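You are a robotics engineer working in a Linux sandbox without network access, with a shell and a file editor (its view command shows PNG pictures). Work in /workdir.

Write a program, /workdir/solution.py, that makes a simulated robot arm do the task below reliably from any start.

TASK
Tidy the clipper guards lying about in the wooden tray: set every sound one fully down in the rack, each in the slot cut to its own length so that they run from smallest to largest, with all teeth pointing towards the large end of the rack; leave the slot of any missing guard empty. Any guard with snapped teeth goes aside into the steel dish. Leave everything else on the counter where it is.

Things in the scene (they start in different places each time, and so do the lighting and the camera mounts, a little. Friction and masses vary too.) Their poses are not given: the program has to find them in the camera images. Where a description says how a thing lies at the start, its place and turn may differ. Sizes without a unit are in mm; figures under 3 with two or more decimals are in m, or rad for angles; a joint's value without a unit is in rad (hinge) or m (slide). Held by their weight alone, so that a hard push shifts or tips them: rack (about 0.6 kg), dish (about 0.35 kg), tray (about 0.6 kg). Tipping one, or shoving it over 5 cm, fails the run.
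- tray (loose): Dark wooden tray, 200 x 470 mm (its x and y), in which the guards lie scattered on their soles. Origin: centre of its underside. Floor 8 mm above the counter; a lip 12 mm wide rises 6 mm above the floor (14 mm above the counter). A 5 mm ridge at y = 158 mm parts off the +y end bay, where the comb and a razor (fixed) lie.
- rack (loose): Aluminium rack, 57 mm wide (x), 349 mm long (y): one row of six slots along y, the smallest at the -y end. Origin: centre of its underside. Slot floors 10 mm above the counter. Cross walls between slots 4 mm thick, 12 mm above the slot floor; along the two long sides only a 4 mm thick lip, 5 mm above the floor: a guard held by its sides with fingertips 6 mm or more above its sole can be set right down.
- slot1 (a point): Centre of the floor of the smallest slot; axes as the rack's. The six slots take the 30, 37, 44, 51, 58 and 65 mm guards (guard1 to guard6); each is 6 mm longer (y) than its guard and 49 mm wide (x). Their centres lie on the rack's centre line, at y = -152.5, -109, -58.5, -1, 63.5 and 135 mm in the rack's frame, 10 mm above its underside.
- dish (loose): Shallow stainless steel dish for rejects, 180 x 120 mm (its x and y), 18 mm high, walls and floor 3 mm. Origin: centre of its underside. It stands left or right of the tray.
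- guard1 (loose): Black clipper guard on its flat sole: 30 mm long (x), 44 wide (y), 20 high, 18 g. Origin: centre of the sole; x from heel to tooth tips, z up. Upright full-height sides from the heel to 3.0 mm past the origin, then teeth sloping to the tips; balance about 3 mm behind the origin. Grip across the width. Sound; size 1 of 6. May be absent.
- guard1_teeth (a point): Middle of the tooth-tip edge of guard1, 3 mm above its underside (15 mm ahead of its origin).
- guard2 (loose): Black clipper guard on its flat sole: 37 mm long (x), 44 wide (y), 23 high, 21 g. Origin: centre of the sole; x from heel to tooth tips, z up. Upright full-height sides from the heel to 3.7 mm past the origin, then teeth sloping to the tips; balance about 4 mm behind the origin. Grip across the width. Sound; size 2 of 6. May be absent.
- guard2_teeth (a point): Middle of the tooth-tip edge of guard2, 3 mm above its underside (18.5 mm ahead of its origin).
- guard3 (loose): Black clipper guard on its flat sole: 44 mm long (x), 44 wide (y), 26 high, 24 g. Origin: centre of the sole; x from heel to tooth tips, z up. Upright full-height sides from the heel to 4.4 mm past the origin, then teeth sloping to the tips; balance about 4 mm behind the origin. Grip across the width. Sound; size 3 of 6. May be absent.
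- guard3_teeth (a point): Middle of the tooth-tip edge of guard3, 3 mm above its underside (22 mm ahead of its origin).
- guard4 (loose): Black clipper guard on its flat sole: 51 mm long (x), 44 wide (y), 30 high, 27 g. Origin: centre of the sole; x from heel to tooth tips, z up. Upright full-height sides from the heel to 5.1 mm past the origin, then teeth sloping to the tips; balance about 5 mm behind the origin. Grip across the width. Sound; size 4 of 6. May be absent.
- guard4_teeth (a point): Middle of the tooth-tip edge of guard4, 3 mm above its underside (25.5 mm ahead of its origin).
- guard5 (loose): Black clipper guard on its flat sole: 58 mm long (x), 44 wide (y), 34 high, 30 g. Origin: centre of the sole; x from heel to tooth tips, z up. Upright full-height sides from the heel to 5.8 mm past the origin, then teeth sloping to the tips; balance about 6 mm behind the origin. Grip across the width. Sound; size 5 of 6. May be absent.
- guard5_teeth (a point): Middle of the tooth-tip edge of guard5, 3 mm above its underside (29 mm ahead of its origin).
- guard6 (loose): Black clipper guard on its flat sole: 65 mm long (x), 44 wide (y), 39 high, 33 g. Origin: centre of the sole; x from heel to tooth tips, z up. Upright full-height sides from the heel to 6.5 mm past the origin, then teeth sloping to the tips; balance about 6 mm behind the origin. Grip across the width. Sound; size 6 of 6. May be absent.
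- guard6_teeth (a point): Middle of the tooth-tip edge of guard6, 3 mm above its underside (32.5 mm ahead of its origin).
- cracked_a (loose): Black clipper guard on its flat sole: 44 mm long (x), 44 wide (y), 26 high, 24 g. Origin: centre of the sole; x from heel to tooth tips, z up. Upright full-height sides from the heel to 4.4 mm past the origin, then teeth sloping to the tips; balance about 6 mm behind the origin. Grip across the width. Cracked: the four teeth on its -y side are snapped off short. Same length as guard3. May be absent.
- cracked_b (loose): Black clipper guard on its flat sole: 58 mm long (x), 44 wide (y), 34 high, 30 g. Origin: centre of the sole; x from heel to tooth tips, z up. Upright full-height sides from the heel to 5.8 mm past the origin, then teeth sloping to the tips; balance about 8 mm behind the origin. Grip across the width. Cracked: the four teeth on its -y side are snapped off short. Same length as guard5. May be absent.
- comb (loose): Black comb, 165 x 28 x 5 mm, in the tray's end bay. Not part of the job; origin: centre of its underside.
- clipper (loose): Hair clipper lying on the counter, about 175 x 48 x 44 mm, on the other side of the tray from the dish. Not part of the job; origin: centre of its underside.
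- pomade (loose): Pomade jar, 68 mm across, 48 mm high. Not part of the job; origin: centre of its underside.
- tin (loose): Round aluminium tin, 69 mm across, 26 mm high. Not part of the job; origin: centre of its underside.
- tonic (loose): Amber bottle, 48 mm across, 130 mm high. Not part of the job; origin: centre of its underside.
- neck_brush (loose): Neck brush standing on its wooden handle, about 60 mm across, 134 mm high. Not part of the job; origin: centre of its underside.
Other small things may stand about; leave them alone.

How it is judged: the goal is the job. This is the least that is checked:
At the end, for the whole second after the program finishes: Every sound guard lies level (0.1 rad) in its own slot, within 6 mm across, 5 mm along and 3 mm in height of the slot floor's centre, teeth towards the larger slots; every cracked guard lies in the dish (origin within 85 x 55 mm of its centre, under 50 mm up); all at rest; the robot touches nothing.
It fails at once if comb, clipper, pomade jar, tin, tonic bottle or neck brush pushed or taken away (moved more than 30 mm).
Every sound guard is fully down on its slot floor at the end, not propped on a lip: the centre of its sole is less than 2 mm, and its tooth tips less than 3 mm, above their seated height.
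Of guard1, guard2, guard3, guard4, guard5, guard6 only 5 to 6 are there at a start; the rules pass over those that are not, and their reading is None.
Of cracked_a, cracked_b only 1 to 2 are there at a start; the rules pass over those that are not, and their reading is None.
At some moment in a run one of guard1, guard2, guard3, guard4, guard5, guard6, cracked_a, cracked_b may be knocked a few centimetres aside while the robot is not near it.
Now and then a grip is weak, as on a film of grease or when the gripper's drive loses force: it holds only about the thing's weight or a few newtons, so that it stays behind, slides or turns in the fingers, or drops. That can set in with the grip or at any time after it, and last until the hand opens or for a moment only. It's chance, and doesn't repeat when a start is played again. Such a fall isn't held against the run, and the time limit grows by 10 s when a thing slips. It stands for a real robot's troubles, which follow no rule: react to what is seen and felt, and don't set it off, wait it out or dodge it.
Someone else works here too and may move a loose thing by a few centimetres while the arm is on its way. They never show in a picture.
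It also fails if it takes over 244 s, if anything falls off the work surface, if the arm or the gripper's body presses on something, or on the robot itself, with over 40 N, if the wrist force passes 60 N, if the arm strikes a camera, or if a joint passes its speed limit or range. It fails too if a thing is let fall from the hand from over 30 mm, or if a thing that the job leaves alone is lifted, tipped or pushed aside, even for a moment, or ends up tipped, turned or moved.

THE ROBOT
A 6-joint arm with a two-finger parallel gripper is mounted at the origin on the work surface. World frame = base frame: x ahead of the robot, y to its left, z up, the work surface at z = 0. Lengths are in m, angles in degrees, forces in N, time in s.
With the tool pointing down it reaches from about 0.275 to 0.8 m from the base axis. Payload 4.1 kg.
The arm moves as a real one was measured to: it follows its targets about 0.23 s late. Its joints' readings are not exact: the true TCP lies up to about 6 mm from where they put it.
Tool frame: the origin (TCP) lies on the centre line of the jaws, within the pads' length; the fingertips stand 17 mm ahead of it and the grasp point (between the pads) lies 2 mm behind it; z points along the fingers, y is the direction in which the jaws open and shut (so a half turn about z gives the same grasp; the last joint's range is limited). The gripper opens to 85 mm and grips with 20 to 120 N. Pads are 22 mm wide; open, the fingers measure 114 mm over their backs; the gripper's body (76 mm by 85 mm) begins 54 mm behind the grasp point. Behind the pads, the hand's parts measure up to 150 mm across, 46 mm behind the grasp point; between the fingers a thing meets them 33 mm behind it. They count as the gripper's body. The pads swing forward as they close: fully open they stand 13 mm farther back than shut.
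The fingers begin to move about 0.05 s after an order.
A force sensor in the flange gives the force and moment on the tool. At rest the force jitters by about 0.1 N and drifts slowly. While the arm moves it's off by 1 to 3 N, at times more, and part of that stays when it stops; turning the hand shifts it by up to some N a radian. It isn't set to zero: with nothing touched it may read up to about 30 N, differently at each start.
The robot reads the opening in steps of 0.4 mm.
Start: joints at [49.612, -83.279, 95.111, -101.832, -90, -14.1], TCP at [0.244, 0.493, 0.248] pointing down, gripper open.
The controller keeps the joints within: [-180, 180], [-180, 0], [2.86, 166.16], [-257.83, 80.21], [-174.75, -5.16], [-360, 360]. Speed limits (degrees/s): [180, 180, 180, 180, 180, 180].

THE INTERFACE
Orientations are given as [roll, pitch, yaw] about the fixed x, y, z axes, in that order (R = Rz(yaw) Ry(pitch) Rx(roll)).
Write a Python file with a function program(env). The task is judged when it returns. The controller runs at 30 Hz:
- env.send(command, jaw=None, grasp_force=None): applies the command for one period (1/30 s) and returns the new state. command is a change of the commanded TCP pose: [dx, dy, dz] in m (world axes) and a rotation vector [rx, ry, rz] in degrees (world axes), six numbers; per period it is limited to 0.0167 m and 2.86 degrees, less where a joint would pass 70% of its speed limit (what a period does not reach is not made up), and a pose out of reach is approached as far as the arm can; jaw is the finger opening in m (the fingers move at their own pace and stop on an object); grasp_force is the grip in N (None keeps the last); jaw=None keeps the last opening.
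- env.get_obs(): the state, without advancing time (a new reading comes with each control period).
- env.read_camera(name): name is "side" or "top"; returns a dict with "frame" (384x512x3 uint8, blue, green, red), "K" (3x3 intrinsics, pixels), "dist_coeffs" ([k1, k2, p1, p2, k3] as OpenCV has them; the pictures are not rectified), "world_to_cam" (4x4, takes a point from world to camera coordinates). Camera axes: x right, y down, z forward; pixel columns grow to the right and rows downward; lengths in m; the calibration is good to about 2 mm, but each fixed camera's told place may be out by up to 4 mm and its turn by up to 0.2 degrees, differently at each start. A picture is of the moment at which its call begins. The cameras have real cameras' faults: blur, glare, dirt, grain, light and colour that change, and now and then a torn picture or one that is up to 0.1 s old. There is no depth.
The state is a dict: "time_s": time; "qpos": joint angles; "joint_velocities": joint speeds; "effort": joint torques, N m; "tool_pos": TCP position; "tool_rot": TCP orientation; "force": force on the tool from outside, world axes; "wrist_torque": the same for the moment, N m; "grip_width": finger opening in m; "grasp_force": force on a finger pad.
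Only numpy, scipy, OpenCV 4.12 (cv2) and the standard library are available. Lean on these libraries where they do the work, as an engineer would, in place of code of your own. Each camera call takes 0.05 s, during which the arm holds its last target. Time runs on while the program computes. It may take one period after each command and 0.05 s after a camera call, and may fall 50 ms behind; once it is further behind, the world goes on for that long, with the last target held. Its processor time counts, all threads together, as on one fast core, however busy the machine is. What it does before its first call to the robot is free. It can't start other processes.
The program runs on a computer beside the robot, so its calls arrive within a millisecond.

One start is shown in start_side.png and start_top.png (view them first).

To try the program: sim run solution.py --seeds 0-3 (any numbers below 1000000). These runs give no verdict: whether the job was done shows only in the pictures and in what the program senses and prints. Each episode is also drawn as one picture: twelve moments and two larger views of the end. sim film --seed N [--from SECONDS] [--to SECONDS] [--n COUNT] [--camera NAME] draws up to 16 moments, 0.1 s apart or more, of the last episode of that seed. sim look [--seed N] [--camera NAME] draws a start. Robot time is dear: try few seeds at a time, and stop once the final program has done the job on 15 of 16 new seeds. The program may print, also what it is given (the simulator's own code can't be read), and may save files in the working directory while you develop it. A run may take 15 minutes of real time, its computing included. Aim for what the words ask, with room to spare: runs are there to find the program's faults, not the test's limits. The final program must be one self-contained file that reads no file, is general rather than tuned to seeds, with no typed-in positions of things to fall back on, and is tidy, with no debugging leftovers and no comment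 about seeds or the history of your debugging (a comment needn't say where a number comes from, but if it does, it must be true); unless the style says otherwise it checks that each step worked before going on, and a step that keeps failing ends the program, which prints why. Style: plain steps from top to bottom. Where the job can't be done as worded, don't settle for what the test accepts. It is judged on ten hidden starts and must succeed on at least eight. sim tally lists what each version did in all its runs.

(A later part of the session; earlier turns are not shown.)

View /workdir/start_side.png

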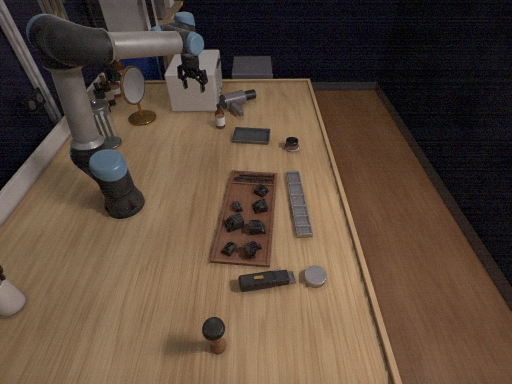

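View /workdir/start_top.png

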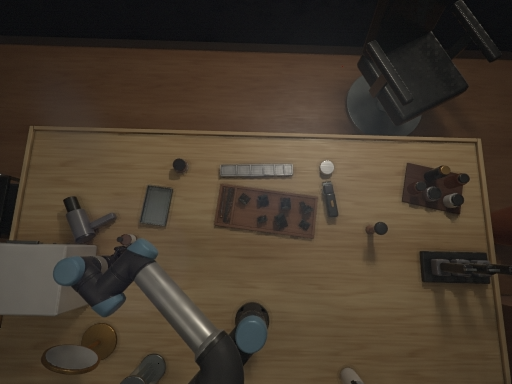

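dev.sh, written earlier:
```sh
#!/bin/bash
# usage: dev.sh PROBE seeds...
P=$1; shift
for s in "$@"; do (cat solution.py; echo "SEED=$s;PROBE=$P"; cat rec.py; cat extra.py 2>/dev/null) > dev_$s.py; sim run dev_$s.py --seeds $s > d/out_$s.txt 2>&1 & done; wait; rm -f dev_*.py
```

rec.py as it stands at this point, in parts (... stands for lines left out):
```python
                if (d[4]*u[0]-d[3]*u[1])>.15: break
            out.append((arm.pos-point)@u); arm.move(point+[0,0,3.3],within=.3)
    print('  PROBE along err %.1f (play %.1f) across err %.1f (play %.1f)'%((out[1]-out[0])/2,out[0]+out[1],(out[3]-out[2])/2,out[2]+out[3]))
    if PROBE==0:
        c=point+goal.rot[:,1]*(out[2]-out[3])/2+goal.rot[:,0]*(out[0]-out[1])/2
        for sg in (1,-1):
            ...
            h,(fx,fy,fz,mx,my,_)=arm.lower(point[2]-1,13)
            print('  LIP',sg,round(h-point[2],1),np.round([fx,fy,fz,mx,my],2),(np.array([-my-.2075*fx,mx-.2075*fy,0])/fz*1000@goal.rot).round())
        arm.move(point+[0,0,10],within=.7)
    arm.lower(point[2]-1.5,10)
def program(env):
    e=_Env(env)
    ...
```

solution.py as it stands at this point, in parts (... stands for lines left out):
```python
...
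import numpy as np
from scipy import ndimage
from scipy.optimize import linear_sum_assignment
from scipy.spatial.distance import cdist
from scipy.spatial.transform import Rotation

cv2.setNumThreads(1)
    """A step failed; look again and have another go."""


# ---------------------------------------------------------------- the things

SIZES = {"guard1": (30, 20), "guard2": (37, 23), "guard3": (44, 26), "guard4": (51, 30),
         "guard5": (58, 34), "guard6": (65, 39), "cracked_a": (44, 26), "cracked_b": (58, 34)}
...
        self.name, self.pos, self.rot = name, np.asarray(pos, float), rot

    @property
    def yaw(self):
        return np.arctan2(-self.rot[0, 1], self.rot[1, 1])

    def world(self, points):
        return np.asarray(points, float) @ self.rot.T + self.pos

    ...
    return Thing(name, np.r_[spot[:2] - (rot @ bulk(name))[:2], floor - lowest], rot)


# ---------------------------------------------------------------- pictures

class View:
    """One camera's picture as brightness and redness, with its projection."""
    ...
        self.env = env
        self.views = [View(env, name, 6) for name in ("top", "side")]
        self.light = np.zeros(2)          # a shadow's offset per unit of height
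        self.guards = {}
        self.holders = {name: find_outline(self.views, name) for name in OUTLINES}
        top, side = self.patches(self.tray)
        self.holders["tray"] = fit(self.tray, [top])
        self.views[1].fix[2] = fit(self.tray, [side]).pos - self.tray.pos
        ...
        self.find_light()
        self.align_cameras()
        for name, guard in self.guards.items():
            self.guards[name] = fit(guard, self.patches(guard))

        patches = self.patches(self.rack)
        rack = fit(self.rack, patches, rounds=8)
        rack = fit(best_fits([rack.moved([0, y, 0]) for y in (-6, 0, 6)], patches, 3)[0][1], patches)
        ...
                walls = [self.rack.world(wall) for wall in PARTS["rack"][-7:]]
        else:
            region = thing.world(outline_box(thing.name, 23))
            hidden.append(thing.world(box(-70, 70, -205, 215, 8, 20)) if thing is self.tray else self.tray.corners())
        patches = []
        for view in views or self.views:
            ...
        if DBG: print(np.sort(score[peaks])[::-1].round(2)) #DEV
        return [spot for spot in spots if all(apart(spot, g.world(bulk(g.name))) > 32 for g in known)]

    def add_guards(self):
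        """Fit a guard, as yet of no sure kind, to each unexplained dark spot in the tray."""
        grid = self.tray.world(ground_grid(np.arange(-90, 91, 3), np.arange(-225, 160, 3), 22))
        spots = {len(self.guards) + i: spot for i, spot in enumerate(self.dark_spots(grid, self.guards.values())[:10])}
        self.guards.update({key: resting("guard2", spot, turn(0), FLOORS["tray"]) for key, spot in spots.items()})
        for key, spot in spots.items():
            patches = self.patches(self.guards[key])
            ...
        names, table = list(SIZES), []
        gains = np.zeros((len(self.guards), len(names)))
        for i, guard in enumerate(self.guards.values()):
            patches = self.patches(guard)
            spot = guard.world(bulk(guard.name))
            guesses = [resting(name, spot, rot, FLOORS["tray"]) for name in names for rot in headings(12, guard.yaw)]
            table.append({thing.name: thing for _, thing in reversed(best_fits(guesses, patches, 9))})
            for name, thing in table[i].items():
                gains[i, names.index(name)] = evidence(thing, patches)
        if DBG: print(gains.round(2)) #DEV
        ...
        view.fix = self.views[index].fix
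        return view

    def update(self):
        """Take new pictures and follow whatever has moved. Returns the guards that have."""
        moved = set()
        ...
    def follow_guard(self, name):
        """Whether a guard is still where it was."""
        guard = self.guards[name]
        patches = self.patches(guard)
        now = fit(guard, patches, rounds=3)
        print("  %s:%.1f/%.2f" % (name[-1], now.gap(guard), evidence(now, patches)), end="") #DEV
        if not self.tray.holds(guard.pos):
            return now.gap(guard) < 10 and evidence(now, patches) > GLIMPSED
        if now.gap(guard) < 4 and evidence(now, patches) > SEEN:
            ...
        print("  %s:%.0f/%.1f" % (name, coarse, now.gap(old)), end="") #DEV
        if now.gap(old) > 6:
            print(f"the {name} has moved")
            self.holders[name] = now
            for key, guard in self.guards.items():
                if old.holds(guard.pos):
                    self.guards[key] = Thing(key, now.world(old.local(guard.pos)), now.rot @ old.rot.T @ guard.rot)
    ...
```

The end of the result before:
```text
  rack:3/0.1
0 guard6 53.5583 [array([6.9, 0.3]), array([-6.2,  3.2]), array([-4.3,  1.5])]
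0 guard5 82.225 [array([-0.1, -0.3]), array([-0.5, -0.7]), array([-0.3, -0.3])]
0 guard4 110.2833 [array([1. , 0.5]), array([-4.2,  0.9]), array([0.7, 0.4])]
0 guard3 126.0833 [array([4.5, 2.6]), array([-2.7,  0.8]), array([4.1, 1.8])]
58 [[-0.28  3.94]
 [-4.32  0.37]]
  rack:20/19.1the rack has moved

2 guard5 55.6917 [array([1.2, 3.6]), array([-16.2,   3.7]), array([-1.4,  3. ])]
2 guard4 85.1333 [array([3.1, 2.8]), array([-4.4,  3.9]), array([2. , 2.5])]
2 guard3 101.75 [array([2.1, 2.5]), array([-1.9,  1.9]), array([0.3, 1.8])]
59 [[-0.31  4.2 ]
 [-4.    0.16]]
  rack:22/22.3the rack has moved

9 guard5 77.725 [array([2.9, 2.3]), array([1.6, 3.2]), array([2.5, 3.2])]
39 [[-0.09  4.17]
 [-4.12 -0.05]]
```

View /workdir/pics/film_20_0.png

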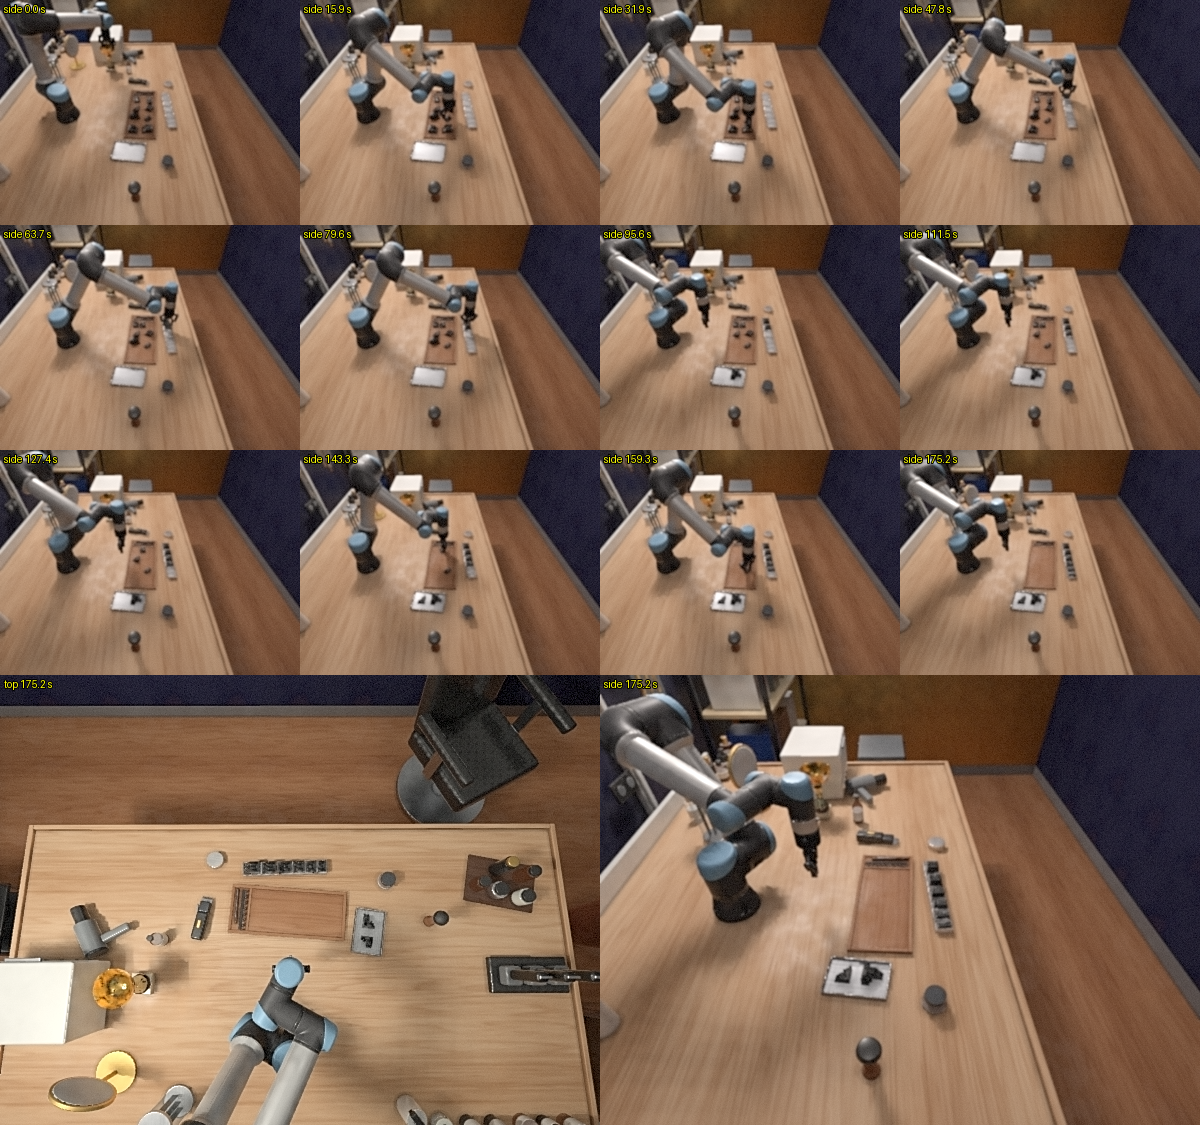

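```bash
cd /workdir; python3 - <<'E'
s=open('solution.py').read()
s=s.replace("from scipy.spatial.distance import cdist\n","")
s=s.replace('''    @property
    def yaw(self):
        return np.arctan2(-self.rot[0, 1], self.rot[1, 1])
''','''    @property
    def on_side(self):
        return abs(self.rot[2, 1]) > 0.7

    @property
    def yaw(self):
        """Heading, read from the level axis across which a guard is gripped."""
        x, y, _ = self.rot[:, 2 if self.on_side else 1]
        return np.arctan2(-x, y)
''')
s=s.replace('''# ---------------------------------------------------------------- pictures
''','''def tipped_turns(name):
    """The turns that lay a guard on its heel, top, slope or either side."""
    length, height = SIZES[name]
    slope = np.degrees(np.arctan2(height - 5, 0.4 * length))
    turns = [(0, -90), (0, 180), (0, 180 - slope), (90, 0), (-90, 0)]
    return Rotation.from_euler("xy", turns, degrees=True).as_matrix()


# ---------------------------------------------------------------- pictures
''')
s=s.replace('''        self.guards = {}
        self.holders =''','''        self.guards = {}
        self.clarity = {}                 # each guard's evidence at the start
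        self.holders =''')
s=s.replace('''            self.guards[name] = fit(guard, self.patches(guard))

''','''            patches = self.patches(guard)
            self.guards[name] = fit(guard, patches)
            self.clarity[name] = evidence(self.guards[name], patches)

''')
s=s[:s.index("    def update(self)")]+'''    def on_metal(self, guard):
        """In the rack or the dish a guard shows too faintly for its pose to be measured well."""
        return self.rack.holds(guard.pos) or self.dish.holds(guard.pos)

    def update(self):
        """Take new pictures and follow whatever has moved."""
        for _ in range(3):
            self.views = [self.fresh_view(index, 4) for index in (0, 1)]
            for name in OUTLINES:
                self.follow_holder(name)
            strays = [name for name in self.guards if not self.follow_guard(name)]
            print() #DEV
            lost = self.search_guards(strays)
            if not lost:
                return
        raise Stuck(f"cannot find {' and '.join(lost)} again")

    def follow_holder(self, name):
        old = self.holders[name]
        patches = self.patches(old)
        now = find_outline(self.views, name, near=old)
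        now = fit(now if now.gap(old) > 12 else old, patches)
        print("  %s:%.1f/%.2f" % (name, now.gap(old), misfit(old, patches) - misfit(now, patches)), end="") #DEV
        if now.gap(old) > 5 and misfit(now, patches) < misfit(old, patches) - 0.2:
            print(f"the {name} has moved")
            for key, guard in self.guards.items():
                if old.holds(guard.pos):
                    self.guards[key] = Thing(key, now.world(old.local(guard.pos)), now.rot @ old.rot.T @ guard.rot)
            self.holders[name] = now
            self.holders[name] = fit(now, self.patches(now))

    def follow_guard(self, name):
        """Whether a guard is plainly still about where it was."""
        guard = self.guards[name]
        patches = self.patches(guard)
        now = fit(guard, patches, rounds=4)
        gain = evidence(now, patches)
        print("  %s:%.1f/%.2f" % (name[-1], now.gap(guard), gain), end="") #DEV
        if self.on_metal(guard):
            return now.gap(guard) < 8 and gain > GLIMPSED
        if gain > (0.7 if now.gap(guard) < 3 else 0.9) * self.clarity[name]:
            self.guards[name] = now
        return self.guards[name] is now

    def search_guards(self, names):
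        """Find guards again round where they last were, the clearest first. Returns those not found."""
        lost = {name: self.guards.pop(name) for name in names}
        faint = []
        while lost:
            found = sorted((pair for old in lost.values() for pair in self.candidates(old)), key=lambda pair: -pair[0])
            taken = []
            for gain, guard in found:
                free = guard.name in lost and all(apart(guard.pos, other.pos) > 28 for other in taken)
                if free and (not taken or gain > SEEN or guard is lost[guard.name] and self.on_metal(guard)):
                    taken.append(guard)
                    self.guards[guard.name] = guard
                    del lost[guard.name]
        for name in names:
            guard = self.guards[name]
            if not self.on_metal(guard):
                patches = self.patches(guard)
                self.guards[name] = fit(guard, patches, freedom=3 if self.lies_flat(guard) else 6)
                if evidence(self.guards[name], patches) < 0.35:
                    faint.append(name)
        return faint

    def candidates(self, old):
        """(evidence, pose) pairs for a guard: where it was, and at the dark spots round about."""
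        patches = self.patches(old)
        near = fit(old, patches)
        found = [(evidence(near, patches) + 0.2, old) if self.on_metal(old) and near.gap(old) < 12
                 else (evidence(near, patches), near)]
        steps = np.arange(-105, 106, 3)
        spots = self.dark_spots(ground_grid(old.pos[0] + steps, old.pos[1] + steps, 20), self.guards.values())
        found += [self.fit_at(old.name, spot) for spot in spots[:3]]
        print("  search", old.name, [(round(e, 2), t.pos.round().tolist(), round(np.degrees(t.yaw)), t.rot[2].round(1).tolist()) for e, t in found]) #DEV
        return found

    def fit_at(self, name, spot):
        """(evidence, pose) of a guard at a spot: on its sole, unless tipped or leaning fits clearly better."""
        floor = self.floor_at(spot)
        guesses = [resting(name, spot, rot, floor) for rot in headings(16)]
        patches = self.patches(guesses[0])
        best = fit(best_fits(guesses, patches, 3)[0][1], patches)
        if GLIMPSED < evidence(best, patches) < self.clarity.get(name, 0):
            guesses = [resting(name, spot, rot @ tip, floor) for rot in headings(12) for tip in tipped_turns(name)]
            tipped = fit(best_fits(guesses, patches, 5)[0][1], patches)
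            leaning = [fit(thing, patches, rounds=8, freedom=6) for thing in (best, tipped)]
            options = zip((0, 0.04, 0.14, 0.18), (best, tipped, *leaning))
            best = min(options, key=lambda option: option[0] + misfit(option[1], patches))[1]
        return evidence(best, patches), best

    def add_overlooked(self):
        """Look in the tray for a guard that was missed at first. Returns whether there is one."""
        found = [self.fit_at(name, spot) for spot in self.tray_spots()[:2] for name in SIZES if name not in self.guards]
        gain, guard = max(found, key=lambda pair: pair[0], default=(0, None))
        if gain > SEEN:
            self.guards[guard.name], self.clarity[guard.name] = guard, gain
        return gain > SEEN

    def still_there(self, thing, hand):
        """A last look from the side, with the hand above the thing: does no other place fit better?"""
        patches = self.patches(thing, [hand], [self.fresh_view(1, 3)])
        elsewhere = [thing.moved(radius * rot[:, 0]) for radius in (12, 24, 36) for rot in headings(10)]
        rival_misfit, rival = best_fits(elsewhere, patches, 1)[0]
        print("  still", thing.name, round(evidence(thing, patches), 2), round(rival.gap(thing)), round(rival_misfit - misfit(thing, patches), 2)) #DEV
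        if rival.gap(thing) > 7 and rival_misfit < misfit(thing, patches) - 0.15:
            return False
        return thing.name not in SIZES or self.on_metal(thing) or evidence(thing, patches) > GLIMPSED

    def lies_flat(self, guard):
        """On its sole, on the floor."""
        return guard.rot[2, 2] > 0.999 and abs(guard.pos[2] - self.floor_at(guard.pos)) < 1

    def room_in_tray(self, points):
        """Distance from points to the tray's lips and ridge."""
        x, y, _ = self.tray.local(points).T
        return np.min([88 - np.abs(x), y + 223, 155 - y], axis=0)

    def room_among_guards(self, points, without):
        """Distance from points to the nearest other guard; negative inside one."""
        hulls = [cv2.convexHull(guard.world(part)[:, :2].astype(np.float32))
                 for name, guard in self.guards.items() if name != without for part in PARTS[name]]
        return np.array([min([99] + [-cv2.pointPolygonTest(hull, (x, y), True) for hull in hulls])
                         for x, y, _ in points])

    def free_spot(self, name):
        """A place in the tray that is well away from its lips and from the other guards."""
        spots = self.tray.world(ground_grid(np.arange(-48, 49, 4), np.arange(-180, 116, 4), FLOORS["tray"]).reshape(-1, 3))
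        room = np.minimum(self.room_in_tray(spots) + 6, self.room_among_guards(spots, name))
        return spots[np.argmax(np.minimum(room, 70) - 0.01 * np.linalg.norm(spots - self.tray.pos, axis=1))]


# ---------------------------------------------------------------- the arm

RATE = 30
GRIP_FORCE = 50
TOUCH_FORCE = 4
SENSOR_HEIGHT = 245           # of the force sensor above the fingertips


def tool_turn(yaw, tilt):
    return Rotation.from_euler("xyz", [np.pi, tilt, yaw])


class Arm:
    """Moves the fingertips in the scene's coordinates. The tool points down unless tilted."""

    def __init__(self, env):
        self.env, self.state = env, env.get_obs()
        self.offset = np.array([0, 0, 21.0])      # the robot's TCP minus the fingertips in the scene
        self.target = self.state["tool_pos"] * 1000
        self.yaw, self.tilt = np.radians(self.state["tool_rot"][2]), 0
        self.held_width = 0                       # of what is in the hand

    @property
    def pos(self):
        return self.state["tool_pos"] * 1000 - self.offset

    @property
    def width(self):
        return self.state["grip_width"] * 1000

    @property
    def wrench(self):
        return np.r_[self.state["force"], self.state["wrist_torque"]]

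    def step(self, shift=(0, 0, 0), spin=0, lean=0, **jaws):
        before = tool_turn(self.yaw, self.tilt)
        self.target, self.yaw, self.tilt = self.target + shift, self.yaw + spin, self.tilt + lean
        rotation = (tool_turn(self.yaw, self.tilt) * before.inv()).as_rotvec(degrees=True)
        self.state = self.env.send(np.r_[np.divide(shift, 1000), rotation], **jaws)
        if self.width < self.held_width - 8:
            self.held_width = 0
            raise Slipped("the guard slipped out of the fingers")

    def wait(self, seconds):
        for _ in range(round(seconds * RATE)):
            self.step()

    def move(self, pos, yaw=None, tilt=None, within=0.5, speed=330):
        """Straight, smooth move that returns once the arm is within the given distance."""
        shift = pos + self.offset - self.target
        spin = 0 if yaw is None else yaw - self.yaw
        lean = 0 if tilt is None else tilt - self.tilt
        length, angle = np.linalg.norm(shift), np.degrees(np.hypot(spin, 1.5 * lean))
        seconds = max(np.pi / 2 * length / speed, np.pi / 2 * angle / 82, np.sqrt(length / 300))
        for share in np.diff(1 - np.cos(np.linspace(0, np.pi, int(seconds * RATE) + 3))) / 2:
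            self.step(share * shift, share * spin, share * lean)
        for _ in range(2 * RATE):
            actual = Rotation.from_euler("xyz", self.state["tool_rot"], degrees=True)
            twist = (actual * tool_turn(self.yaw, self.tilt).inv()).magnitude()
            if max(np.linalg.norm(self.pos - pos), 50 * twist) < within:
                return
            self.step()
        raise Stuck(f"the arm does not get to {np.round(pos)}")

    def to_height(self, z, within=8):
        self.move(np.r_[(self.target - self.offset)[:2], z], within=within)

    def jaws(self, opening, wait=True):
        self.held_width = 0
        self.step(jaw=opening / 1000, grasp_force=GRIP_FORCE)
        for _ in range(RATE if wait else 0):
            if abs(self.width - opening) < 1.5:
                break
            self.step()

    def squeeze(self):
        """Close the jaws until they stop."""
        self.jaws(0, wait=False)
        widths = []
        while len(widths) < 6 or widths[-4] - widths[-1] > 0.5:
            self.step()
            widths.append(self.width)

    def tare(self):
        """The wrench with nothing touched."""
        readings = []
        for _ in range(4):
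            self.step()
            readings.append(self.wrench)
        return np.mean(readings, axis=0)

    def lower(self, z, slow_below=-np.inf):
        """Go down to z, or until something is felt. Returns None, or the height and the wrench felt."""
        rest = self.tare()
        for _ in range(10 * RATE):
            if self.wrench[2] - rest[2] > TOUCH_FORCE:
                height, felt = self.pos[2], [self.wrench - rest]
                self.step([0, 0, height + self.offset[2] + 1 - self.target[2]])
                for _ in range(5):
                    felt.append(self.wrench - rest)
                    self.step()
                return height, np.mean([wrench for wrench in felt if wrench[2] > TOUCH_FORCE], axis=0)
            if self.pos[2] < z + 0.4:
                break
            aim = self.target[2] - self.offset[2]
            self.step([0, 0, -np.clip(aim - z, 0, (22 if aim > slow_below else 12) / RATE)])
        return None

    def solid(self):
        """The space that the hand and what it holds take up."""
        return column(self.pos, 48, self.pos[2] - 8, self.pos[2] + 250)


# ---------------------------------------------------------------- handling one guard

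LOOKOUT = np.array([285, 0, 130])     # where the arm hides nothing from either camera
HOVER = 90                    # fingertip height at which the side camera sees what is below
CARRY = 70                    # fingertip height at which a held guard clears the others
GRIP_HEIGHT = 7.5             # above the sole; half open, the fingertips are 2 mm higher still
FEELING = 10                  # jaw opening for touching things
NARROW, SNUG, WIDE = 7, 13, 26        # how much wider than a guard the jaws may open


def grip_point(guard, height=None):
    """Where the fingertips go: on the upright part of both sides."""
    length, tall = SIZES[guard.name]
    along = -0.14 * length if guard.name in SLOT_Y else (STUB / 2 - 0.5) * length + 1
    x, y, _ = guard.world([along, 0, tall / 2])
    return np.array([x, y, guard.corners()[:, 2].min() + GRIP_HEIGHT])


def grip_span(guard):
    return SIZES[guard.name][1] if guard.on_side else WIDTH


def finger_room(scene, guard, play):
    """Distance from the open fingers to the nearest other guard."""
    inner = (grip_span(guard) + play) / 2
    fingers = np.array([[x, side * y, 0] for x in (-11, -4, 4, 11) for y in (inner, inner + 14) for side in (-1, 1)])
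    return scene.room_among_guards(grip_point(guard) + fingers @ turn(guard.yaw).T, guard.name).min()


def laid_at(guard, spot, yaw):
    """The guard, the same way up as now, on the floor at a spot."""
    return resting(guard.name, spot, turn(yaw - guard.yaw) @ guard.rot, spot[2])


def look(arm, scene):
    """Move the arm out of the way and update the scene."""
    arm.to_height(max(HOVER, arm.pos[2]), within=25)
    arm.move(LOOKOUT, None if arm.held_width else 0, 0, within=25, speed=450)
    scene.update()


def hover(arm, scene, guard):
    """Go above a guard and make sure that it is still there."""
    arm.move(np.r_[grip_point(guard)[:2], HOVER], wrap(guard.yaw, np.pi), within=6, speed=450)
    if not scene.still_there(guard, arm.solid()):
        raise Retry(f"{guard.name} is no longer where it was")
    nearby = [other for other in scene.guards.values() if apart(other.pos, guard.pos) < 85]
    arm.to_height(max(other.corners()[:, 2].max() for other in nearby) + 4, within=2)


def pick(arm, scene, guard, play):
    """Grip a guard and lift it. Returns whether the fingers got right down."""
    opening = grip_span(guard) + play
    arm.jaws(opening, wait=False)
    hover(arm, scene, guard)
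    touch = arm.lower(grip_point(guard)[2])
    if touch and touch[0] > guard.corners()[:, 2].max() - 9:
        raise Retry(f"a finger met something on the way down to {guard.name}")
    if touch:
        arm.to_height(touch[0] + 1.5, within=1)
    for _ in range(3):
        arm.squeeze()
        print("  grip", round(arm.width, 1), round(arm.state["grasp_force"], 1), touch and round(touch[0], 1)) #DEV
        if abs(arm.width - grip_span(guard) + 1) > 3:
            break
        if arm.state["grasp_force"] > GRIP_FORCE / 2:
            arm.held_width = arm.width
            arm.to_height(CARRY)
            return not touch
        print(f"weak grip on {guard.name}, gripping again")
        arm.jaws(opening)
    arm.jaws(opening)
    raise Retry(f"no good grip on {guard.name}")


def carry(arm, scene, goal):
    """Bring the held guard above its goal pose."""
    spin = wrap(goal.yaw - scene.guards[goal.name].yaw)
    if abs(spin) > 3 and abs(arm.yaw + spin) > np.pi:
        spin -= np.sign(spin) * 2 * np.pi
    arm.move(np.r_[grip_point(goal)[:2], CARRY], arm.yaw + spin, within=3, speed=260)
    scene.guards[goal.name] = goal


def carry_to_holder(arm, scene, name, holder, place):
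    """Carry the held guard to place(), and once more if the holder has been moved meanwhile."""
    carry(arm, scene, place())
    if not scene.still_there(scene.holders[holder], arm.solid()):
        held = scene.guards.pop(name)
        try:
            look(arm, scene)
        finally:
            scene.guards[name] = held
        carry(arm, scene, place())


def set_down(arm, goal):
    """Lower the held guard onto an open floor and let go. Returns whether it landed as expected."""
    height = grip_point(goal)[2]
    arm.to_height(height + 35, within=2)
    touch = arm.lower(height - 4, slow_below=height + 4)
    print("  down", touch and round(touch[0] - height, 2)) #DEV
    arm.jaws(arm.held_width + 11)
    return bool(touch) and abs(touch[0] - height - 1) < 2.5


def return_to_tray(arm, scene, name):
    """Put the held guard down in the tray, from where it can be gripped afresh."""
    guard = scene.guards[name]
    goal = laid_at(guard, scene.free_spot(name), guard.yaw + wrap(scene.tray.yaw - guard.yaw, np.pi))
    carry(arm, scene, goal)
    set_down(arm, goal)
    scene.guards[name] = goal if goal.rot[2, 2] < 0.8 else resting(name, goal.pos, turn(goal.yaw), FLOORS["tray"])


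def roll_over(arm, scene, guard):
    """Set a tipped guard down on an edge, so that it falls on to its heel, or from there on to its sole."""
    pick(arm, scene, guard, WIDE)
    goal = laid_at(guard, scene.free_spot(guard.name), guard.yaw + wrap(scene.tray.yaw + np.pi / 2 - guard.yaw, np.pi))
    carry(arm, scene, goal)
    next_up = goal.rot[:, 2 if goal.rot[2, 0] > 0.7 else 0]
    tilt = -np.radians(58) * np.sign(next_up @ turn(arm.yaw)[:, 0])
    arm.move(arm.pos, tilt=tilt, within=2)
    arm.lower(FLOORS["tray"] - 4)
    arm.jaws(arm.held_width + 16)


def make_room(arm, scene, guard):
    """Slide a hemmed-in guard clear of its neighbours, with the fingertips on its top."""
    def merit(moved):
        corners = moved.corners()
        free = min(scene.room_in_tray(corners).min(), scene.room_among_guards(corners, guard.name).min())
        return min(finger_room(scene, moved, SNUG), 10) + 3 * min(free, 2) - 0.05 * apart(moved.pos, guard.pos)

    goal = max((guard.moved(reach * rot[:, 0]) for reach in (15, 28, 40) for rot in headings(16)), key=merit)
    arm.jaws(FEELING, wait=False)
    hover(arm, scene, guard)
    rest = arm.tare()
    if not arm.lower(guard.corners()[:, 2].max() - 6, slow_below=np.inf):
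        raise Retry(f"cannot feel the top of {guard.name}")
    steps = int(apart(goal.pos, guard.pos))
    for shift in [np.zeros(3)] * 20 + [(goal.pos - guard.pos) / steps] * steps + [np.zeros(3)] * 8:
        press = arm.wrench[2] - rest[2]
        print("%.0f" % press, end=" ") #DEV
        arm.step(shift + [0, 0, np.clip(0.008 * (press - 9), -0.1, 0.3)])
    scene.guards[guard.name] = goal


def feel_height(arm, point, doubt):
    """Touch a surface with the fingertips; returns how much higher than the point it is."""
    arm.move(point + [0, 0, doubt], within=1)
    touch = arm.lower(point[2] - doubt, slow_below=np.inf)
    print("  feel", touch and round(touch[0] - point[2], 2)) #DEV
    return touch[0] - point[2] if touch else -doubt


def put_in_dish(arm, scene, guard, play):
    """Each cracked guard has its own half of the dish."""
    def place():
        spot = scene.dish.world([-40 if guard.name == "cracked_a" else 40, 0, FLOORS["dish"]])
        return laid_at(guard, spot, guard.yaw + wrap(scene.dish.yaw - guard.yaw, np.pi))

    pick(arm, scene, guard, play)
    carry_to_holder(arm, scene, guard.name, "dish", place)
    set_down(arm, place())


def slot_pose(scene, name):
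    return Thing(name, scene.rack.world([0, SLOT_Y[name], FLOORS["rack"]]), turn(scene.rack.yaw + np.pi / 2))


def lower_into_slot(arm, goal, aim):
    """Lower the held guard, sidestepping a wall or lip that it lands on.

    aim is the offset from the slot's centre to start with, in the guard's frame.
    Returns the offset with which the guard went down, or None.
    """
    point = grip_point(goal)
    nudge, sidesteps = np.zeros(3), {}
    arm.move(point + goal.rot @ aim + [0, 0, 35], within=1.5)
    for _ in range(6):
        touch = arm.lower(point[2] - 1.5, slow_below=point[2] + WALL + 3)
        print("  slot", touch and round(touch[0] - point[2], 2), (aim + nudge).round(1)) #DEV
        if not touch or touch[0] < point[2] + LIP - 0.7:
            return aim + nudge
        height, (fx, fy, fz, mx, my, _) = touch
        axis = 0 if height > point[2] + WALL - 2 else 1
        contact = (np.array([-my, mx, 0]) * 1000 - SENSOR_HEIGHT * np.array([fx, fy, 0])) / fz @ goal.rot
        print("  contact", contact.round(), axis) #DEV
        away = -1 if contact[axis] > 0 else 1
        nudge[axis] = away if axis not in sidesteps else 0
        nudge[axis] = next(sidesteps.setdefault(axis, iter(away * np.array([2.8, -2.8, 5.6, -5.6]))), 0)
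        arm.to_height(height + 2, within=1)
        arm.move(np.r_[(point + goal.rot @ (aim + nudge))[:2], height + 2])
    return None


def put_in_slot(arm, scene, guard, play, aim):
    """Set a guard in its slot and feel its top. Returns whether it is seated, and improves the aim."""
    name, offset = guard.name, None
    if pick(arm, scene, guard, play):
        carry_to_holder(arm, scene, name, "rack", lambda: slot_pose(scene, name))
        goal = slot_pose(scene, name)
        offset = lower_into_slot(arm, goal, aim)
    if offset is None:
        print(f"{name} does not sit well in the fingers, so it goes back to the tray")
        arm.to_height(CARRY)
        return_to_tray(arm, scene, name)
        return False
    probe(arm, goal, grip_point(goal) + goal.rot @ offset) #DEV
    arm.jaws(WIDTH + 10)
    top = grip_point(goal) + goal.rot @ offset + [0, 0, SIZES[name][1] - GRIP_HEIGHT]
    arm.to_height(top[2] + 12, within=4)
    arm.jaws(FEELING)
    if abs(feel_height(arm, top, 6)) > 1.3:
        print(f"{name} is not right down in its slot")
        return False
    aim += 0.6 * (offset - aim)
    return True


def probe(*a): pass #DEV


def note_slip(arm, scene, name):
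    """Start the search for a guard that slipped from below the hand."""
    guard = scene.guards[name]
    if apart(arm.pos, grip_point(guard)) > 5:
        spot = np.r_[arm.pos[:2], scene.floor_at(arm.pos)]
        scene.guards[name] = laid_at(guard, spot, guard.yaw + wrap(arm.yaw - guard.yaw, np.pi))


# ---------------------------------------------------------------- the steps of the job

def survey(env):
    """Find the tray, the rack, the dish and the guards."""
    for _ in range(2):
        scene = Scene(env)
        print("found", ", ".join(sorted(scene.guards)))
        sound = len(scene.guards.keys() & SLOT_Y.keys())
        if 5 <= sound < len(scene.guards):
            return scene
    raise Stuck("cannot make out at least five sound guards and a cracked one")


def calibrate_height(arm, scene):
    """Find the true fingertip height on the floor of the largest slot."""
    for _ in range(3):
        point = slot_pose(scene, "guard6").pos
        arm.jaws(FEELING, wait=False)
        arm.move(np.r_[point[:2], HOVER + 40], wrap(scene.rack.yaw, np.pi), within=10, speed=450)
        if scene.still_there(scene.rack, arm.solid()):
            arm.move(point + [0, 0, WALL + 10], within=2)
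            touch = arm.lower(point[2] - 10, slow_below=point[2] + 12)
            print("  floor", touch and round(touch[0] - point[2], 2)) #DEV
            arm.to_height(HOVER)
            if touch and abs(touch[0] - point[2]) < 8 and scene.still_there(scene.rack, arm.solid()):
                arm.offset[2] += touch[0] - point[2]
                return
        look(arm, scene)
    raise Stuck("cannot feel the floor of the rack")


def calibrate_position(arm, scene):
    """Turn a guard half round in the tray; where it lands shows the arm's error in the pictures."""
    tries = Counter()
    for _ in range(5):
        guards = [g for g in scene.guards.values() if scene.lies_flat(g) and scene.tray.holds(g.pos)]
        guard = max(guards, key=lambda g: min(finger_room(scene, g, WIDE), 14) - 8 * (g.name not in SLOT_Y)
                    - 0.05 * abs(SIZES[g.name][0] - 40) - 3 * tries[g.name])
        tries[guard.name] += 1
        goal = laid_at(guard, scene.free_spot(guard.name), guard.yaw + np.pi)
        try:
            pick(arm, scene, guard, WIDE)
            carry(arm, scene, goal)
            landed = set_down(arm, goal)
        except Retry as trouble:
            print(trouble)
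            landed = False
            if isinstance(trouble, Slipped):
                note_slip(arm, scene, guard.name)
        look(arm, scene)
        after = scene.guards[guard.name]
        # An error along the guard counts twice, once at each end of the turn; across it, once.
        error = goal.rot @ (goal.local(after.pos) * [0.5, 1, 0])
        print("  calib", guard.name, landed, error.round(1), round(np.degrees(wrap(after.yaw - goal.yaw)), 1)) #DEV
        if landed and np.linalg.norm(error) < 15 and abs(wrap(after.yaw - goal.yaw)) < 0.1:
            arm.offset -= error
            return
    raise Stuck("cannot match the arm to the pictures")


def guards_left(scene, seated):
    """The guards that are not yet put away, or no longer."""
    def put_away(guard):
        if guard.name in SLOT_Y:
            return guard.name in seated and guard.gap(slot_pose(scene, guard.name)) < 4
        return scene.dish.holds(guard.pos, margin=-15)

    return [guard for guard in scene.guards.values() if not put_away(guard)]


def urgency(scene, guard):
    """Strays come first and tipped guards last; between them, big guards with room for the fingers."""
    stray = not scene.tray.holds(guard.pos, margin=-12)
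    tipped = guard.name in SLOT_Y and guard.rot[2, 2] < 0.8
    return stray, not tipped, min(finger_room(scene, guard, SNUG), 12), SIZES[guard.name]


def handle(arm, scene, guard, aim):
    """Take a guard one move towards its place. Returns whether that seated it in its slot."""
    in_tray = scene.tray.holds(guard.pos, margin=-12)
    plays = [SNUG, NARROW] if in_tray and scene.lies_flat(guard) else [WIDE, SNUG, NARROW]
    play = next((play for play in plays if finger_room(scene, guard, play) > 2), NARROW)
    if in_tray and scene.lies_flat(guard) and finger_room(scene, guard, play) < 1:
        make_room(arm, scene, guard)
    elif guard.name not in SLOT_Y:
        put_in_dish(arm, scene, guard, play)
    elif in_tray and scene.lies_flat(guard):
        return put_in_slot(arm, scene, guard, play, aim)
    elif in_tray and guard.rot[2, 2] < 0.8:
        roll_over(arm, scene, guard)
    else:
        pick(arm, scene, guard, play)
        return_to_tray(arm, scene, guard.name)
    return False


def put_all_away(arm, scene):
    aim = np.array([2.2, -0.6, 0])        # cancels the mean miss found by probing the slots' walls
    seated, tries = set(), Counter()
    while guards_left(scene, seated) or scene.add_overlooked():
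        guard = max(guards_left(scene, seated), key=lambda g: urgency(scene, g))
        print("-", guard.name, round(arm.state["time_s"], 1), round(finger_room(scene, guard, SNUG))) #DEV
        seated.discard(guard.name)
        tries[guard.name] += 1
        if tries[guard.name] > 8:
            raise Stuck(f"cannot put {guard.name} away")
        try:
            if handle(arm, scene, guard, aim):
                seated.add(guard.name)
        except Retry as trouble:
            print(trouble)
            if isinstance(trouble, Slipped):
                note_slip(arm, scene, guard.name)
        look(arm, scene)


def program(env):
    try:
        arm = Arm(env)
        scene = survey(env)
        calibrate_height(arm, scene)
        calibrate_position(arm, scene)
        put_all_away(arm, scene)
        print("all guards are put away")
    except Stuck as reason:
        print("stopped:", reason)
'''
s=s.replace('''# ---------------------------------------------------------------- the things
''','''class Slipped(Retry):
    """The held guard has left the fingers."""


# ---------------------------------------------------------------- the things
''',1)
s=s.replace("        nudge[axis] = away if axis not in sidesteps else 0\n","").replace("def grip_point(guard, height=None)","def grip_point(guard)")
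s=s.replace('''    def add_guards(self):
        """Fit a guard, as yet of no sure kind, to each unexplained dark spot in the tray."""
        grid = self.tray.world(ground_grid(np.arange(-90, 91, 3), np.arange(-225, 160, 3), 22))
        spots = {len(self.guards) + i: spot for i, spot in enumerate(self.dark_spots(grid, self.guards.values())[:10])}
''','''    def tray_spots(self):
        grid = self.tray.world(ground_grid(np.arange(-90, 91, 3), np.arange(-225, 160, 3), 22))
        return self.dark_spots(grid, self.guards.values())

    def add_guards(self):
        """Fit a guard, as yet of no sure kind, to each unexplained dark spot in the tray."""
        spots = dict(enumerate(self.tray_spots()[:10], start=len(self.guards)))
''')
s=s.replace("if thing is self.tray else","if thing.name == \"tray\" else")
s=s.replace("            self.holders[name] = now\n            self.holders[name] = fit(now","            self.holders[name] = fit(now")
open('solution.py','w').write(s)
s=open('rec.py').read()
a=s.index("    if PROBE==0:");b=s.index("    arm.lower(point[2]-1.5,10)")
s=s[:a]+s[b:].replace("arm.lower(point[2]-1.5,10)","arm.lower(point[2]-1.5,np.inf)")
open('rec.py','w').write(s)
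E
./dev.sh 6 3 6 10; cat d/out_{3,6,10}.txt
```

```text
seed 3: ran (182.02 s, 10.88 s of it while the program computed)
  peaks (forces smoothed over 0.04 s; joint_speed as a share of its limit): {'wrist_N': 14.98, 'joint_speed': 0.55}; upsets: ['rack was moved 25 mm at 6.9 s', 'cracked_b knocked at 29.9 s']
  printed:
    found cracked_a, cracked_b, guard1, guard3, guard4, guard5, guard6
      still rack 0.3 23 -0.88
      tray:0.2/-0.00  rack:24.4/0.92the rack has moved
      dish:0.1/0.00  4:0.2/1.08  3:0.1/1.25  5:0.2/0.96  a:0.3/1.27  6:0.3/0.82  1:0.4/1.44  b:0.1/1.09
      still rack 1.05 4 0.02
      floor 1.71
      still rack 0.92 5 0.07
      still guard3 1.25 2 -0.01
      grip 42.7 52.5 None
      down 0.64
      tray:0.2/-0.00  rack:0.4/0.00  dish:0.1/-0.00  4:1.0/0.99  3:4.4/1.30  5:0.0/0.95  a:0.2/1.28  6:3.3/0.46  1:0.5/1.43  b:18.5/0.34
      search guard6 [(0.5, [447.0, 80.0, 8.0], -160, [0.0, 0.0, 1.0]), (0.55, [447.0, 81.0, 8.0], -159, [0.0, 0.0, 1.0])]
      search cracked_b [(0.43, [526.0, 82.0, 8.0], 46, [0.0, 0.0, 1.0]), (0.33, [451.0, 100.0, 8.0], 126, [0.0, 0.0, 1.0])]
      search cracked_b [(0.43, [524.0, 84.0, 8.0], 36, [0.0, 0.0, 1.0]), (1.04, [514.0, 95.0, 8.0], -6, [0.0, 0.0, 1.0])]
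      calib guard3 True [-2.4 -1.5  0. ] 2.9
    - guard6 30.4 18
      still guard6 0.61 12 0.12
      grip 43.1 52.0 None
      still rack 0.67 4 0.02
      slot 2.58 [ 2.2 -0.6  0. ]
      PROBE along err 1.2 (play 5.8) across err -1.2 (play 4.5)
      feel 0.07
      tray:0.3/-0.00  rack:1.2/0.02  dish:0.2/0.00  4:0.3/1.00  3:0.9/1.44  5:0.1/0.95  a:0.3/1.29  1:0.3/1.51  6:4.1/0.29  b:0.9/0.90
    - guard5 55.1 26
      still guard5 0.85 7 0.27
      grip 43.1 53.4 None
      still rack 0.58 6 -0.02
      slot 1.94 [ 2.2 -0.6  0. ]
      PROBE along err -0.2 (play 5.5) across err -1.8 (play 4.2)
      feel -0.05
      tray:0.8/-0.00  rack:1.3/0.04  dish:0.2/-0.00  4:0.1/1.01  3:0.3/1.46  5:4.6/0.27  a:0.3/1.31  1:0.1/1.52  6:6.8/0.19  b:0.2/0.90
    - cracked_b 78.8 65
      still cracked_b 0.84 3 -0.02
      grip 43.1 53.3 None
      still dish 0.75 1 -0.01
      down None
      tray:0.8/-0.00  rack:1.4/0.04  dish:0.2/0.01  4:0.1/1.01  3:0.2/1.42  5:4.1/0.26  a:0.2/1.31  1:0.1/1.51  6:6.5/0.20  b:5.6/0.56
    - guard3 93.2 17
      still guard3 1.25 2 -0.01
      grip 42.7 52.3 None
      still rack 0.52 13 0.08
      slot 1.98 [ 2.2 -0.6  0. ]
      PROBE along err 1.8 (play 6.0) across err -2.3 (play 4.7)
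      feel -0.09
      tray:0.8/-0.00  rack:1.1/0.03  dish:0.2/0.01  4:0.7/1.09  3:2.1/0.48  5:3.9/0.23  a:0.2/1.29  1:0.3/1.53  6:6.5/0.20  b:5.4/0.56
    - guard4 115.4 54
      still guard4 0.99 13 0.43
      grip 43.1 53.2 None
      still rack 0.45 26 -0.05
      slot 1.95 [ 2.2 -0.6  0. ]
      PROBE along err 2.1 (play 6.0) across err -1.8 (play 4.7)
      feel -0.08
      tray:0.9/-0.00  rack:0.8/0.02  dish:0.2/0.01  4:2.6/0.28  3:2.1/0.41  5:4.2/0.25  a:0.1/1.27  1:0.4/1.55  6:5.8/0.19  b:5.5/0.56
    - cracked_a 138.7 24
      still cracked_a 1.24 6 0.02
      grip 42.7 51.5 None
      still dish 0.89 1 -0.0
      down 1.66
      tray:0.8/-0.00  rack:0.9/0.02  dish:0.3/0.01  4:3.0/0.29  3:2.2/0.41  5:4.2/0.25  a:1.7/0.67  1:0.3/1.55  6:6.8/0.20  b:5.4/0.57
    - guard1 151.2 99
      still guard1 1.47 1 0.0
      grip 42.3 49.8 None
    the guard slipped out of the fingers
      tray:0.9/-0.00  rack:0.9/0.02  dish:0.4/0.01  4:2.8/0.29  3:2.0/0.41  5:4.7/0.25  a:1.6/0.67  1:1.5/1.48  6:7.2/0.20  b:5.8/0.58
    - guard1 157.3 99
      still guard1 1.48 1 -0.0
      grip 42.3 49.8 None
      still rack 0.13 37 -0.13
      slot 2.76 [ 2.2 -0.6  0. ]
      PROBE along err 1.6 (play 5.7) across err -2.3 (play 4.6)
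      feel -0.09
      tray:0.9/-0.00  rack:1.8/0.03  dish:0.3/0.01  4:3.4/0.28  3:1.7/0.38  5:4.0/0.25  a:1.7/0.68  1:2.6/0.36  6:5.8/0.20  b:5.6/0.56
    all guards are put away
    end 180.6
seed 3 drawn, picture: /workdir/pics/film_24_3.png
1 run
seed 6: ran (191.57 s, 9.82 s of it while the program computed)
  peaks (forces smoothed over 0.04 s; joint_speed as a share of its limit): {'wrist_N': 19.79, 'joint_speed': 0.55}; upsets: ['guard2 knocked at 24.6 s']
  printed:
    found cracked_a, guard2, guard3, guard4, guard5, guard6
      still rack 1.11 10 0.34
      floor 1.91
      still rack 1.14 12 0.22
      still guard2 1.25 2 -0.05
      grip 42.7 51.4 None
      down 0.71
      tray:0.1/0.00  rack:0.7/0.02  dish:0.1/0.00  6:9.7/0.26  5:0.3/0.84  3:0.5/1.01  4:0.2/0.85  2:13.7/0.54  a:0.3/1.06
      search guard6 [(0.26, [509.0, -197.0, 8.0], 159, [0.0, 0.0, 1.0]), (0.27, [509.0, -196.0, 8.0], 159, [0.0, 0.0, 1.0])]
      search guard2 [(0.49, [484.0, -260.0, 8.0], 11, [0.0, 0.0, 1.0]), (0.13, [520.0, -200.0, 8.0], -87, [0.0, 0.0, 1.0])]
      search guard6 [(0.36, [508.0, -196.0, 8.0], 160, [0.0, 0.0, 1.0]), (0.36, [508.0, -196.0, 8.0], 159, [0.0, 0.0, 1.0])]
      calib guard2 True [-4.4 30.6  0. ] -21.7
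      still guard3 1.29 1 0.0
      grip 42.7 52.6 None
    the guard slipped out of the fingers
      tray:0.1/-0.00  rack:0.8/0.03  dish:0.1/0.00  5:0.4/0.82  3:2.7/1.14  4:0.8/0.81  a:0.2/1.11  2:4.8/1.18  6:2.8/0.59
      calib guard3 False [10.6 -2.1  0. ] 179.8
      still guard4 0.91 11 0.14
      grip 43.1 52.0 None
    the guard slipped out of the fingers
      tray:0.2/0.00  rack:0.7/0.02  dish:0.1/-0.00  5:0.4/0.86  3:0.2/1.12  4:2.1/0.93  a:0.4/1.07  2:0.5/1.09  6:0.3/0.58
      calib guard4 False [-7.4 11.   0. ] 179.2
      still guard3 1.3 1 0.0
      grip 42.7 52.9 None
      down 0.34
      tray:0.2/-0.00  rack:0.7/0.02  dish:0.2/0.01  5:0.4/0.84  3:5.5/1.15  4:0.4/0.88  a:0.4/1.11  2:0.5/1.12  6:1.7/0.58
      calib guard3 True [-2.5 -0.1  0. ] -2.7
    - guard4 55.8 37
      still guard4 0.97 12 0.17
      grip 43.1 53.0 None
      still rack 0.95 15 0.12
      slot 2.59 [ 2.2 -0.6  0. ]
      PROBE along err 2.1 (play 6.0) across err 0.1 (play 4.7)
      feel -0.06
      tray:0.2/0.00  rack:0.6/0.02  dish:0.2/0.00  5:0.4/0.85  3:0.2/1.19  4:6.1/0.41  a:0.2/1.09  2:0.4/1.13  6:0.7/0.58
    - guard3 78.3 26
      still guard3 1.12 7 -0.0
      grip 43.1 50.7 None
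      still rack 0.81 9 0.11
      slot 2.17 [ 2.2 -0.6  0. ]
      PROBE along err -0.0 (play 0.2) across err 0.1 (play 3.4)
      feel -0.06
      tray:0.1/0.00  rack:0.3/0.00  dish:0.2/0.00  5:0.2/0.86  3:3.7/0.36  4:5.5/0.41  a:0.5/1.08  2:0.4/1.13  6:0.6/0.66
    - guard5 98.1 10
      still guard5 0.84 11 0.3
      grip 43.1 53.3 None
      still rack 1.07 14 0.18
      slot 2.47 [ 2.2 -0.6  0. ]
      PROBE along err 0.8 (play 5.9) across err -0.2 (play 4.5)
      feel -0.02
      tray:0.1/-0.00  rack:0.6/0.01  dish:0.1/0.00  5:4.1/0.40  3:3.3/0.36  4:2.9/0.22  a:0.6/1.11  2:0.4/1.14  6:0.6/0.62
    - cracked_a 121.6 45
      still cracked_a 1.08 2 -0.03
      grip 42.7 52.2 None
      still dish 1.01 8 0.26
      down 1.57
      tray:0.1/0.00  rack:0.5/0.01  dish:0.1/0.00  5:3.9/0.39  3:4.0/0.39  4:2.3/0.28  a:0.9/0.66  2:0.5/1.16  6:0.3/0.63
    - guard6 134.2 -9
      still guard6 0.55 15 0.07
    1 0 -0 -0 -0 0 -0 -0 -0 -0 -0 -0 -0 -0 0 0 -0 1 2 3 3 4 5 5 5 4 5 5 5 6 6 6 7 8 8 7 7 8 7 8 8 8 8 8 9 9 8 9 9 9 8 9 9 9 9 9   tray:0.1/0.00  rack:0.5/0.01  dish:0.2/0.00  5:4.0/0.40  3:3.9/0.38  4:2.3/0.24  a:0.9/0.66  2:0.1/1.17  6:0.6/0.79
    - guard2 141.8 14
      still guard2 1.12 7 0.16
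      grip 42.7 52.0 None
      still rack 0.57 27 0.12
      slot 1.99 [ 2.2 -0.6  0. ]
      PROBE along err 1.8 (play 5.9) across err -0.7 (play 4.7)
      feel -0.06
      tray:0.2/0.00  rack:0.7/0.02  dish:0.1/0.00  5:4.7/0.38  3:4.4/0.23  4:2.2/0.23  a:1.0/0.61  2:3.1/0.34  6:0.6/0.81
    - guard6 165.3 99
      still guard6 0.66 17 0.16
      grip 43.1 52.9 None
      still rack 0.82 13 0.17
      slot 2.12 [ 2.2 -0.6  0. ]
      PROBE along err 0.9 (play 6.0) across err 0.4 (play 4.7)
      feel 0.08
      tray:0.2/0.00  rack:0.9/0.01  dish:0.2/0.00  5:4.5/0.22  3:4.5/0.19  4:2.8/0.19  a:1.0/0.65  2:1.7/0.31  6:3.2/0.37
    all guards are put away
    end 190.1
seed 6 drawn, picture: /workdir/pics/film_23_6.png
1 run
seed 10: ran (177.63 s, 11.92 s of it while the program computed)
  peaks (forces smoothed over 0.04 s; joint_speed as a share of its limit): {'wrist_N': 13.76, 'joint_speed': 0.56}; upsets: ['guard5 knocked at 23.3 s']
  printed:
    found cracked_a, cracked_b, guard1, guard2, guard4, guard5, guard6
      still rack 0.96 10 0.25
      floor 1.85
      still rack 0.95 6 0.03
      still guard2 0.74 13 0.1
      grip 42.7 51.1 None
      down 1.2
      tray:6.4/0.01  rack:0.9/0.01  dish:0.6/0.02  4:0.2/1.00  5:7.7/1.29  b:1.4/1.00  6:0.2/0.75  1:0.3/1.44  a:2.8/0.66  2:4.3/1.45
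      calib guard2 True [-1.6 -1.4  0. ] -2.1
    - guard6 26.7 25
      still guard6 0.6 14 0.13
      grip 43.1 52.9 None
      still rack 0.77 9 0.05
      slot 2.77 [ 2.2 -0.6  0. ]
      PROBE along err 1.2 (play 5.9) across err -0.9 (play 4.5)
      feel 0.09
      tray:6.7/0.00  rack:1.7/0.00  dish:0.6/0.02  4:0.3/1.05  5:0.6/1.17  b:0.4/0.99  6:3.3/0.34  1:0.3/1.41  a:0.8/0.92  2:0.2/1.45
    - guard5 49.8 28
      still guard5 1.08 1 0.01
      grip 43.1 53.0 None
      still rack 0.71 12 0.1
      slot 1.98 [ 2.2 -0.6  0. ]
      PROBE along err 1.5 (play 5.9) across err -1.1 (play 4.7)
      feel 0.01
      tray:5.3/0.00  rack:2.8/0.01  dish:0.6/0.02  4:0.3/1.09  5:1.6/0.24  b:0.2/1.02  6:1.7/0.25  1:0.1/1.41  a:0.5/0.89  2:0.6/1.43
    - cracked_b 74.0 67
      still cracked_b 0.87 7 0.02
      grip 43.1 52.7 None
      still dish 1.03 7 0.04
      down 1.71
      tray:4.8/0.01  rack:2.7/0.02  dish:0.6/0.02  4:0.3/1.09  5:1.5/0.24  b:6.3/0.46  6:2.0/0.26  1:0.5/1.42  a:0.2/0.88  2:0.2/1.42
    - guard4 88.6 99
      still guard4 0.85 3 0.03
      grip 43.1 53.3 None
      still rack 0.62 12 0.07
      slot 1.76 [ 2.2 -0.6  0. ]
      PROBE along err 2.0 (play 5.9) across err -1.1 (play 4.7)
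      feel -0.01
      tray:6.4/0.01  rack:3.3/0.01  dish:0.6/0.02  4:4.0/0.26  5:2.0/0.13  b:6.7/0.44  6:1.4/0.27  1:0.3/1.44  a:0.2/0.88  2:0.2/1.45
      search guard5 [(0.33, [702.0, 109.0, 10.0], 93, [0.0, 0.0, 1.0]), (0.12, [702.0, 110.0, 10.0], 90, [0.0, 0.0, 1.0]), (0.19, [743.0, 33.0, 0.0], -51, [0.0, 0.0, 1.0]), (-0.2, [694.0, 31.0, 10.0], 96, [0.0, 0.0, 1.0])]
    - cracked_a 112.5 18
      still cracked_a 0.69 6 -0.06
      grip 43.1 50.7 None
      still dish 1.05 3 -0.02
      down 0.67
      tray:5.1/0.01  rack:3.3/0.01  dish:0.6/0.01  4:4.4/0.26  b:7.9/0.45  6:1.6/0.26  1:0.2/1.44  a:4.4/0.38  2:0.3/1.42  5:1.4/0.14
      search guard5 [(0.34, [702.0, 109.0, 10.0], 93, [0.0, 0.0, 1.0]), (0.12, [702.0, 108.0, 10.0], 90, [0.0, 0.0, 1.0]), (0.19, [744.0, 34.0, 0.0], -49, [0.0, 0.0, 1.0])]
    - guard2 126.5 40
      still guard2 1.65 1 0.01
      grip 42.7 51.7 None
      still rack 0.37 15 -0.01
      slot 2.02 [ 2.2 -0.6  0. ]
      PROBE along err 1.6 (play 5.3) across err -1.5 (play 4.3)
      feel 0.02
      tray:5.0/0.01  rack:4.6/0.06  dish:0.5/0.01  4:4.4/0.26  b:6.3/0.45  6:2.5/0.27  1:0.2/1.45  a:4.7/0.37  2:3.2/0.28  5:1.6/0.13
      search guard5 [(0.33, [702.0, 109.0, 10.0], 93, [0.0, 0.0, 1.0]), (0.14, [702.0, 95.0, 10.0], -83, [0.0, 0.0, 1.0])]
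    - guard1 149.7 99
      still guard1 1.82 1 0.01
      grip 42.3 50.4 None
      still rack 0.2 26 -0.05
      slot 13.91 [ 2.2 -0.6  0. ]
      contact [16.  0.  0.] 0
      slot 2.76 [-0.6 -0.6  0. ]
      PROBE along err 0.8 (play 5.7) across err -1.5 (play 4.6)
      feel 0.07
      tray:6.2/0.01  rack:5.3/0.08  dish:0.6/0.02  4:5.6/0.27  b:7.1/0.44  6:1.4/0.28  1:5.2/0.04  a:3.7/0.38  2:2.8/0.27  5:2.6/0.15
      search guard1 [(0.24, [712.0, -107.0, 10.0], 93, [0.0, 0.0, 1.0]), (0.06, [711.0, -105.0, 10.0], -73, [0.0, 0.0, 1.0]), (0.04, [717.0, -19.0, 10.0], 1, [0.0, 0.0, 1.0])]
      search guard5 [(0.35, [702.0, 109.0, 10.0], 93, [0.0, 0.0, 1.0]), (0.15, [702.0, 95.0, 10.0], -84, [0.0, 0.0, 1.0]), (0.2, [744.0, 32.0, 0.0], -53, [0.0, 0.0, 1.0])]
    all guards are put away
    end 176.2
seed 10 drawn, picture: /workdir/pics/film_25_10.png
1 run
```

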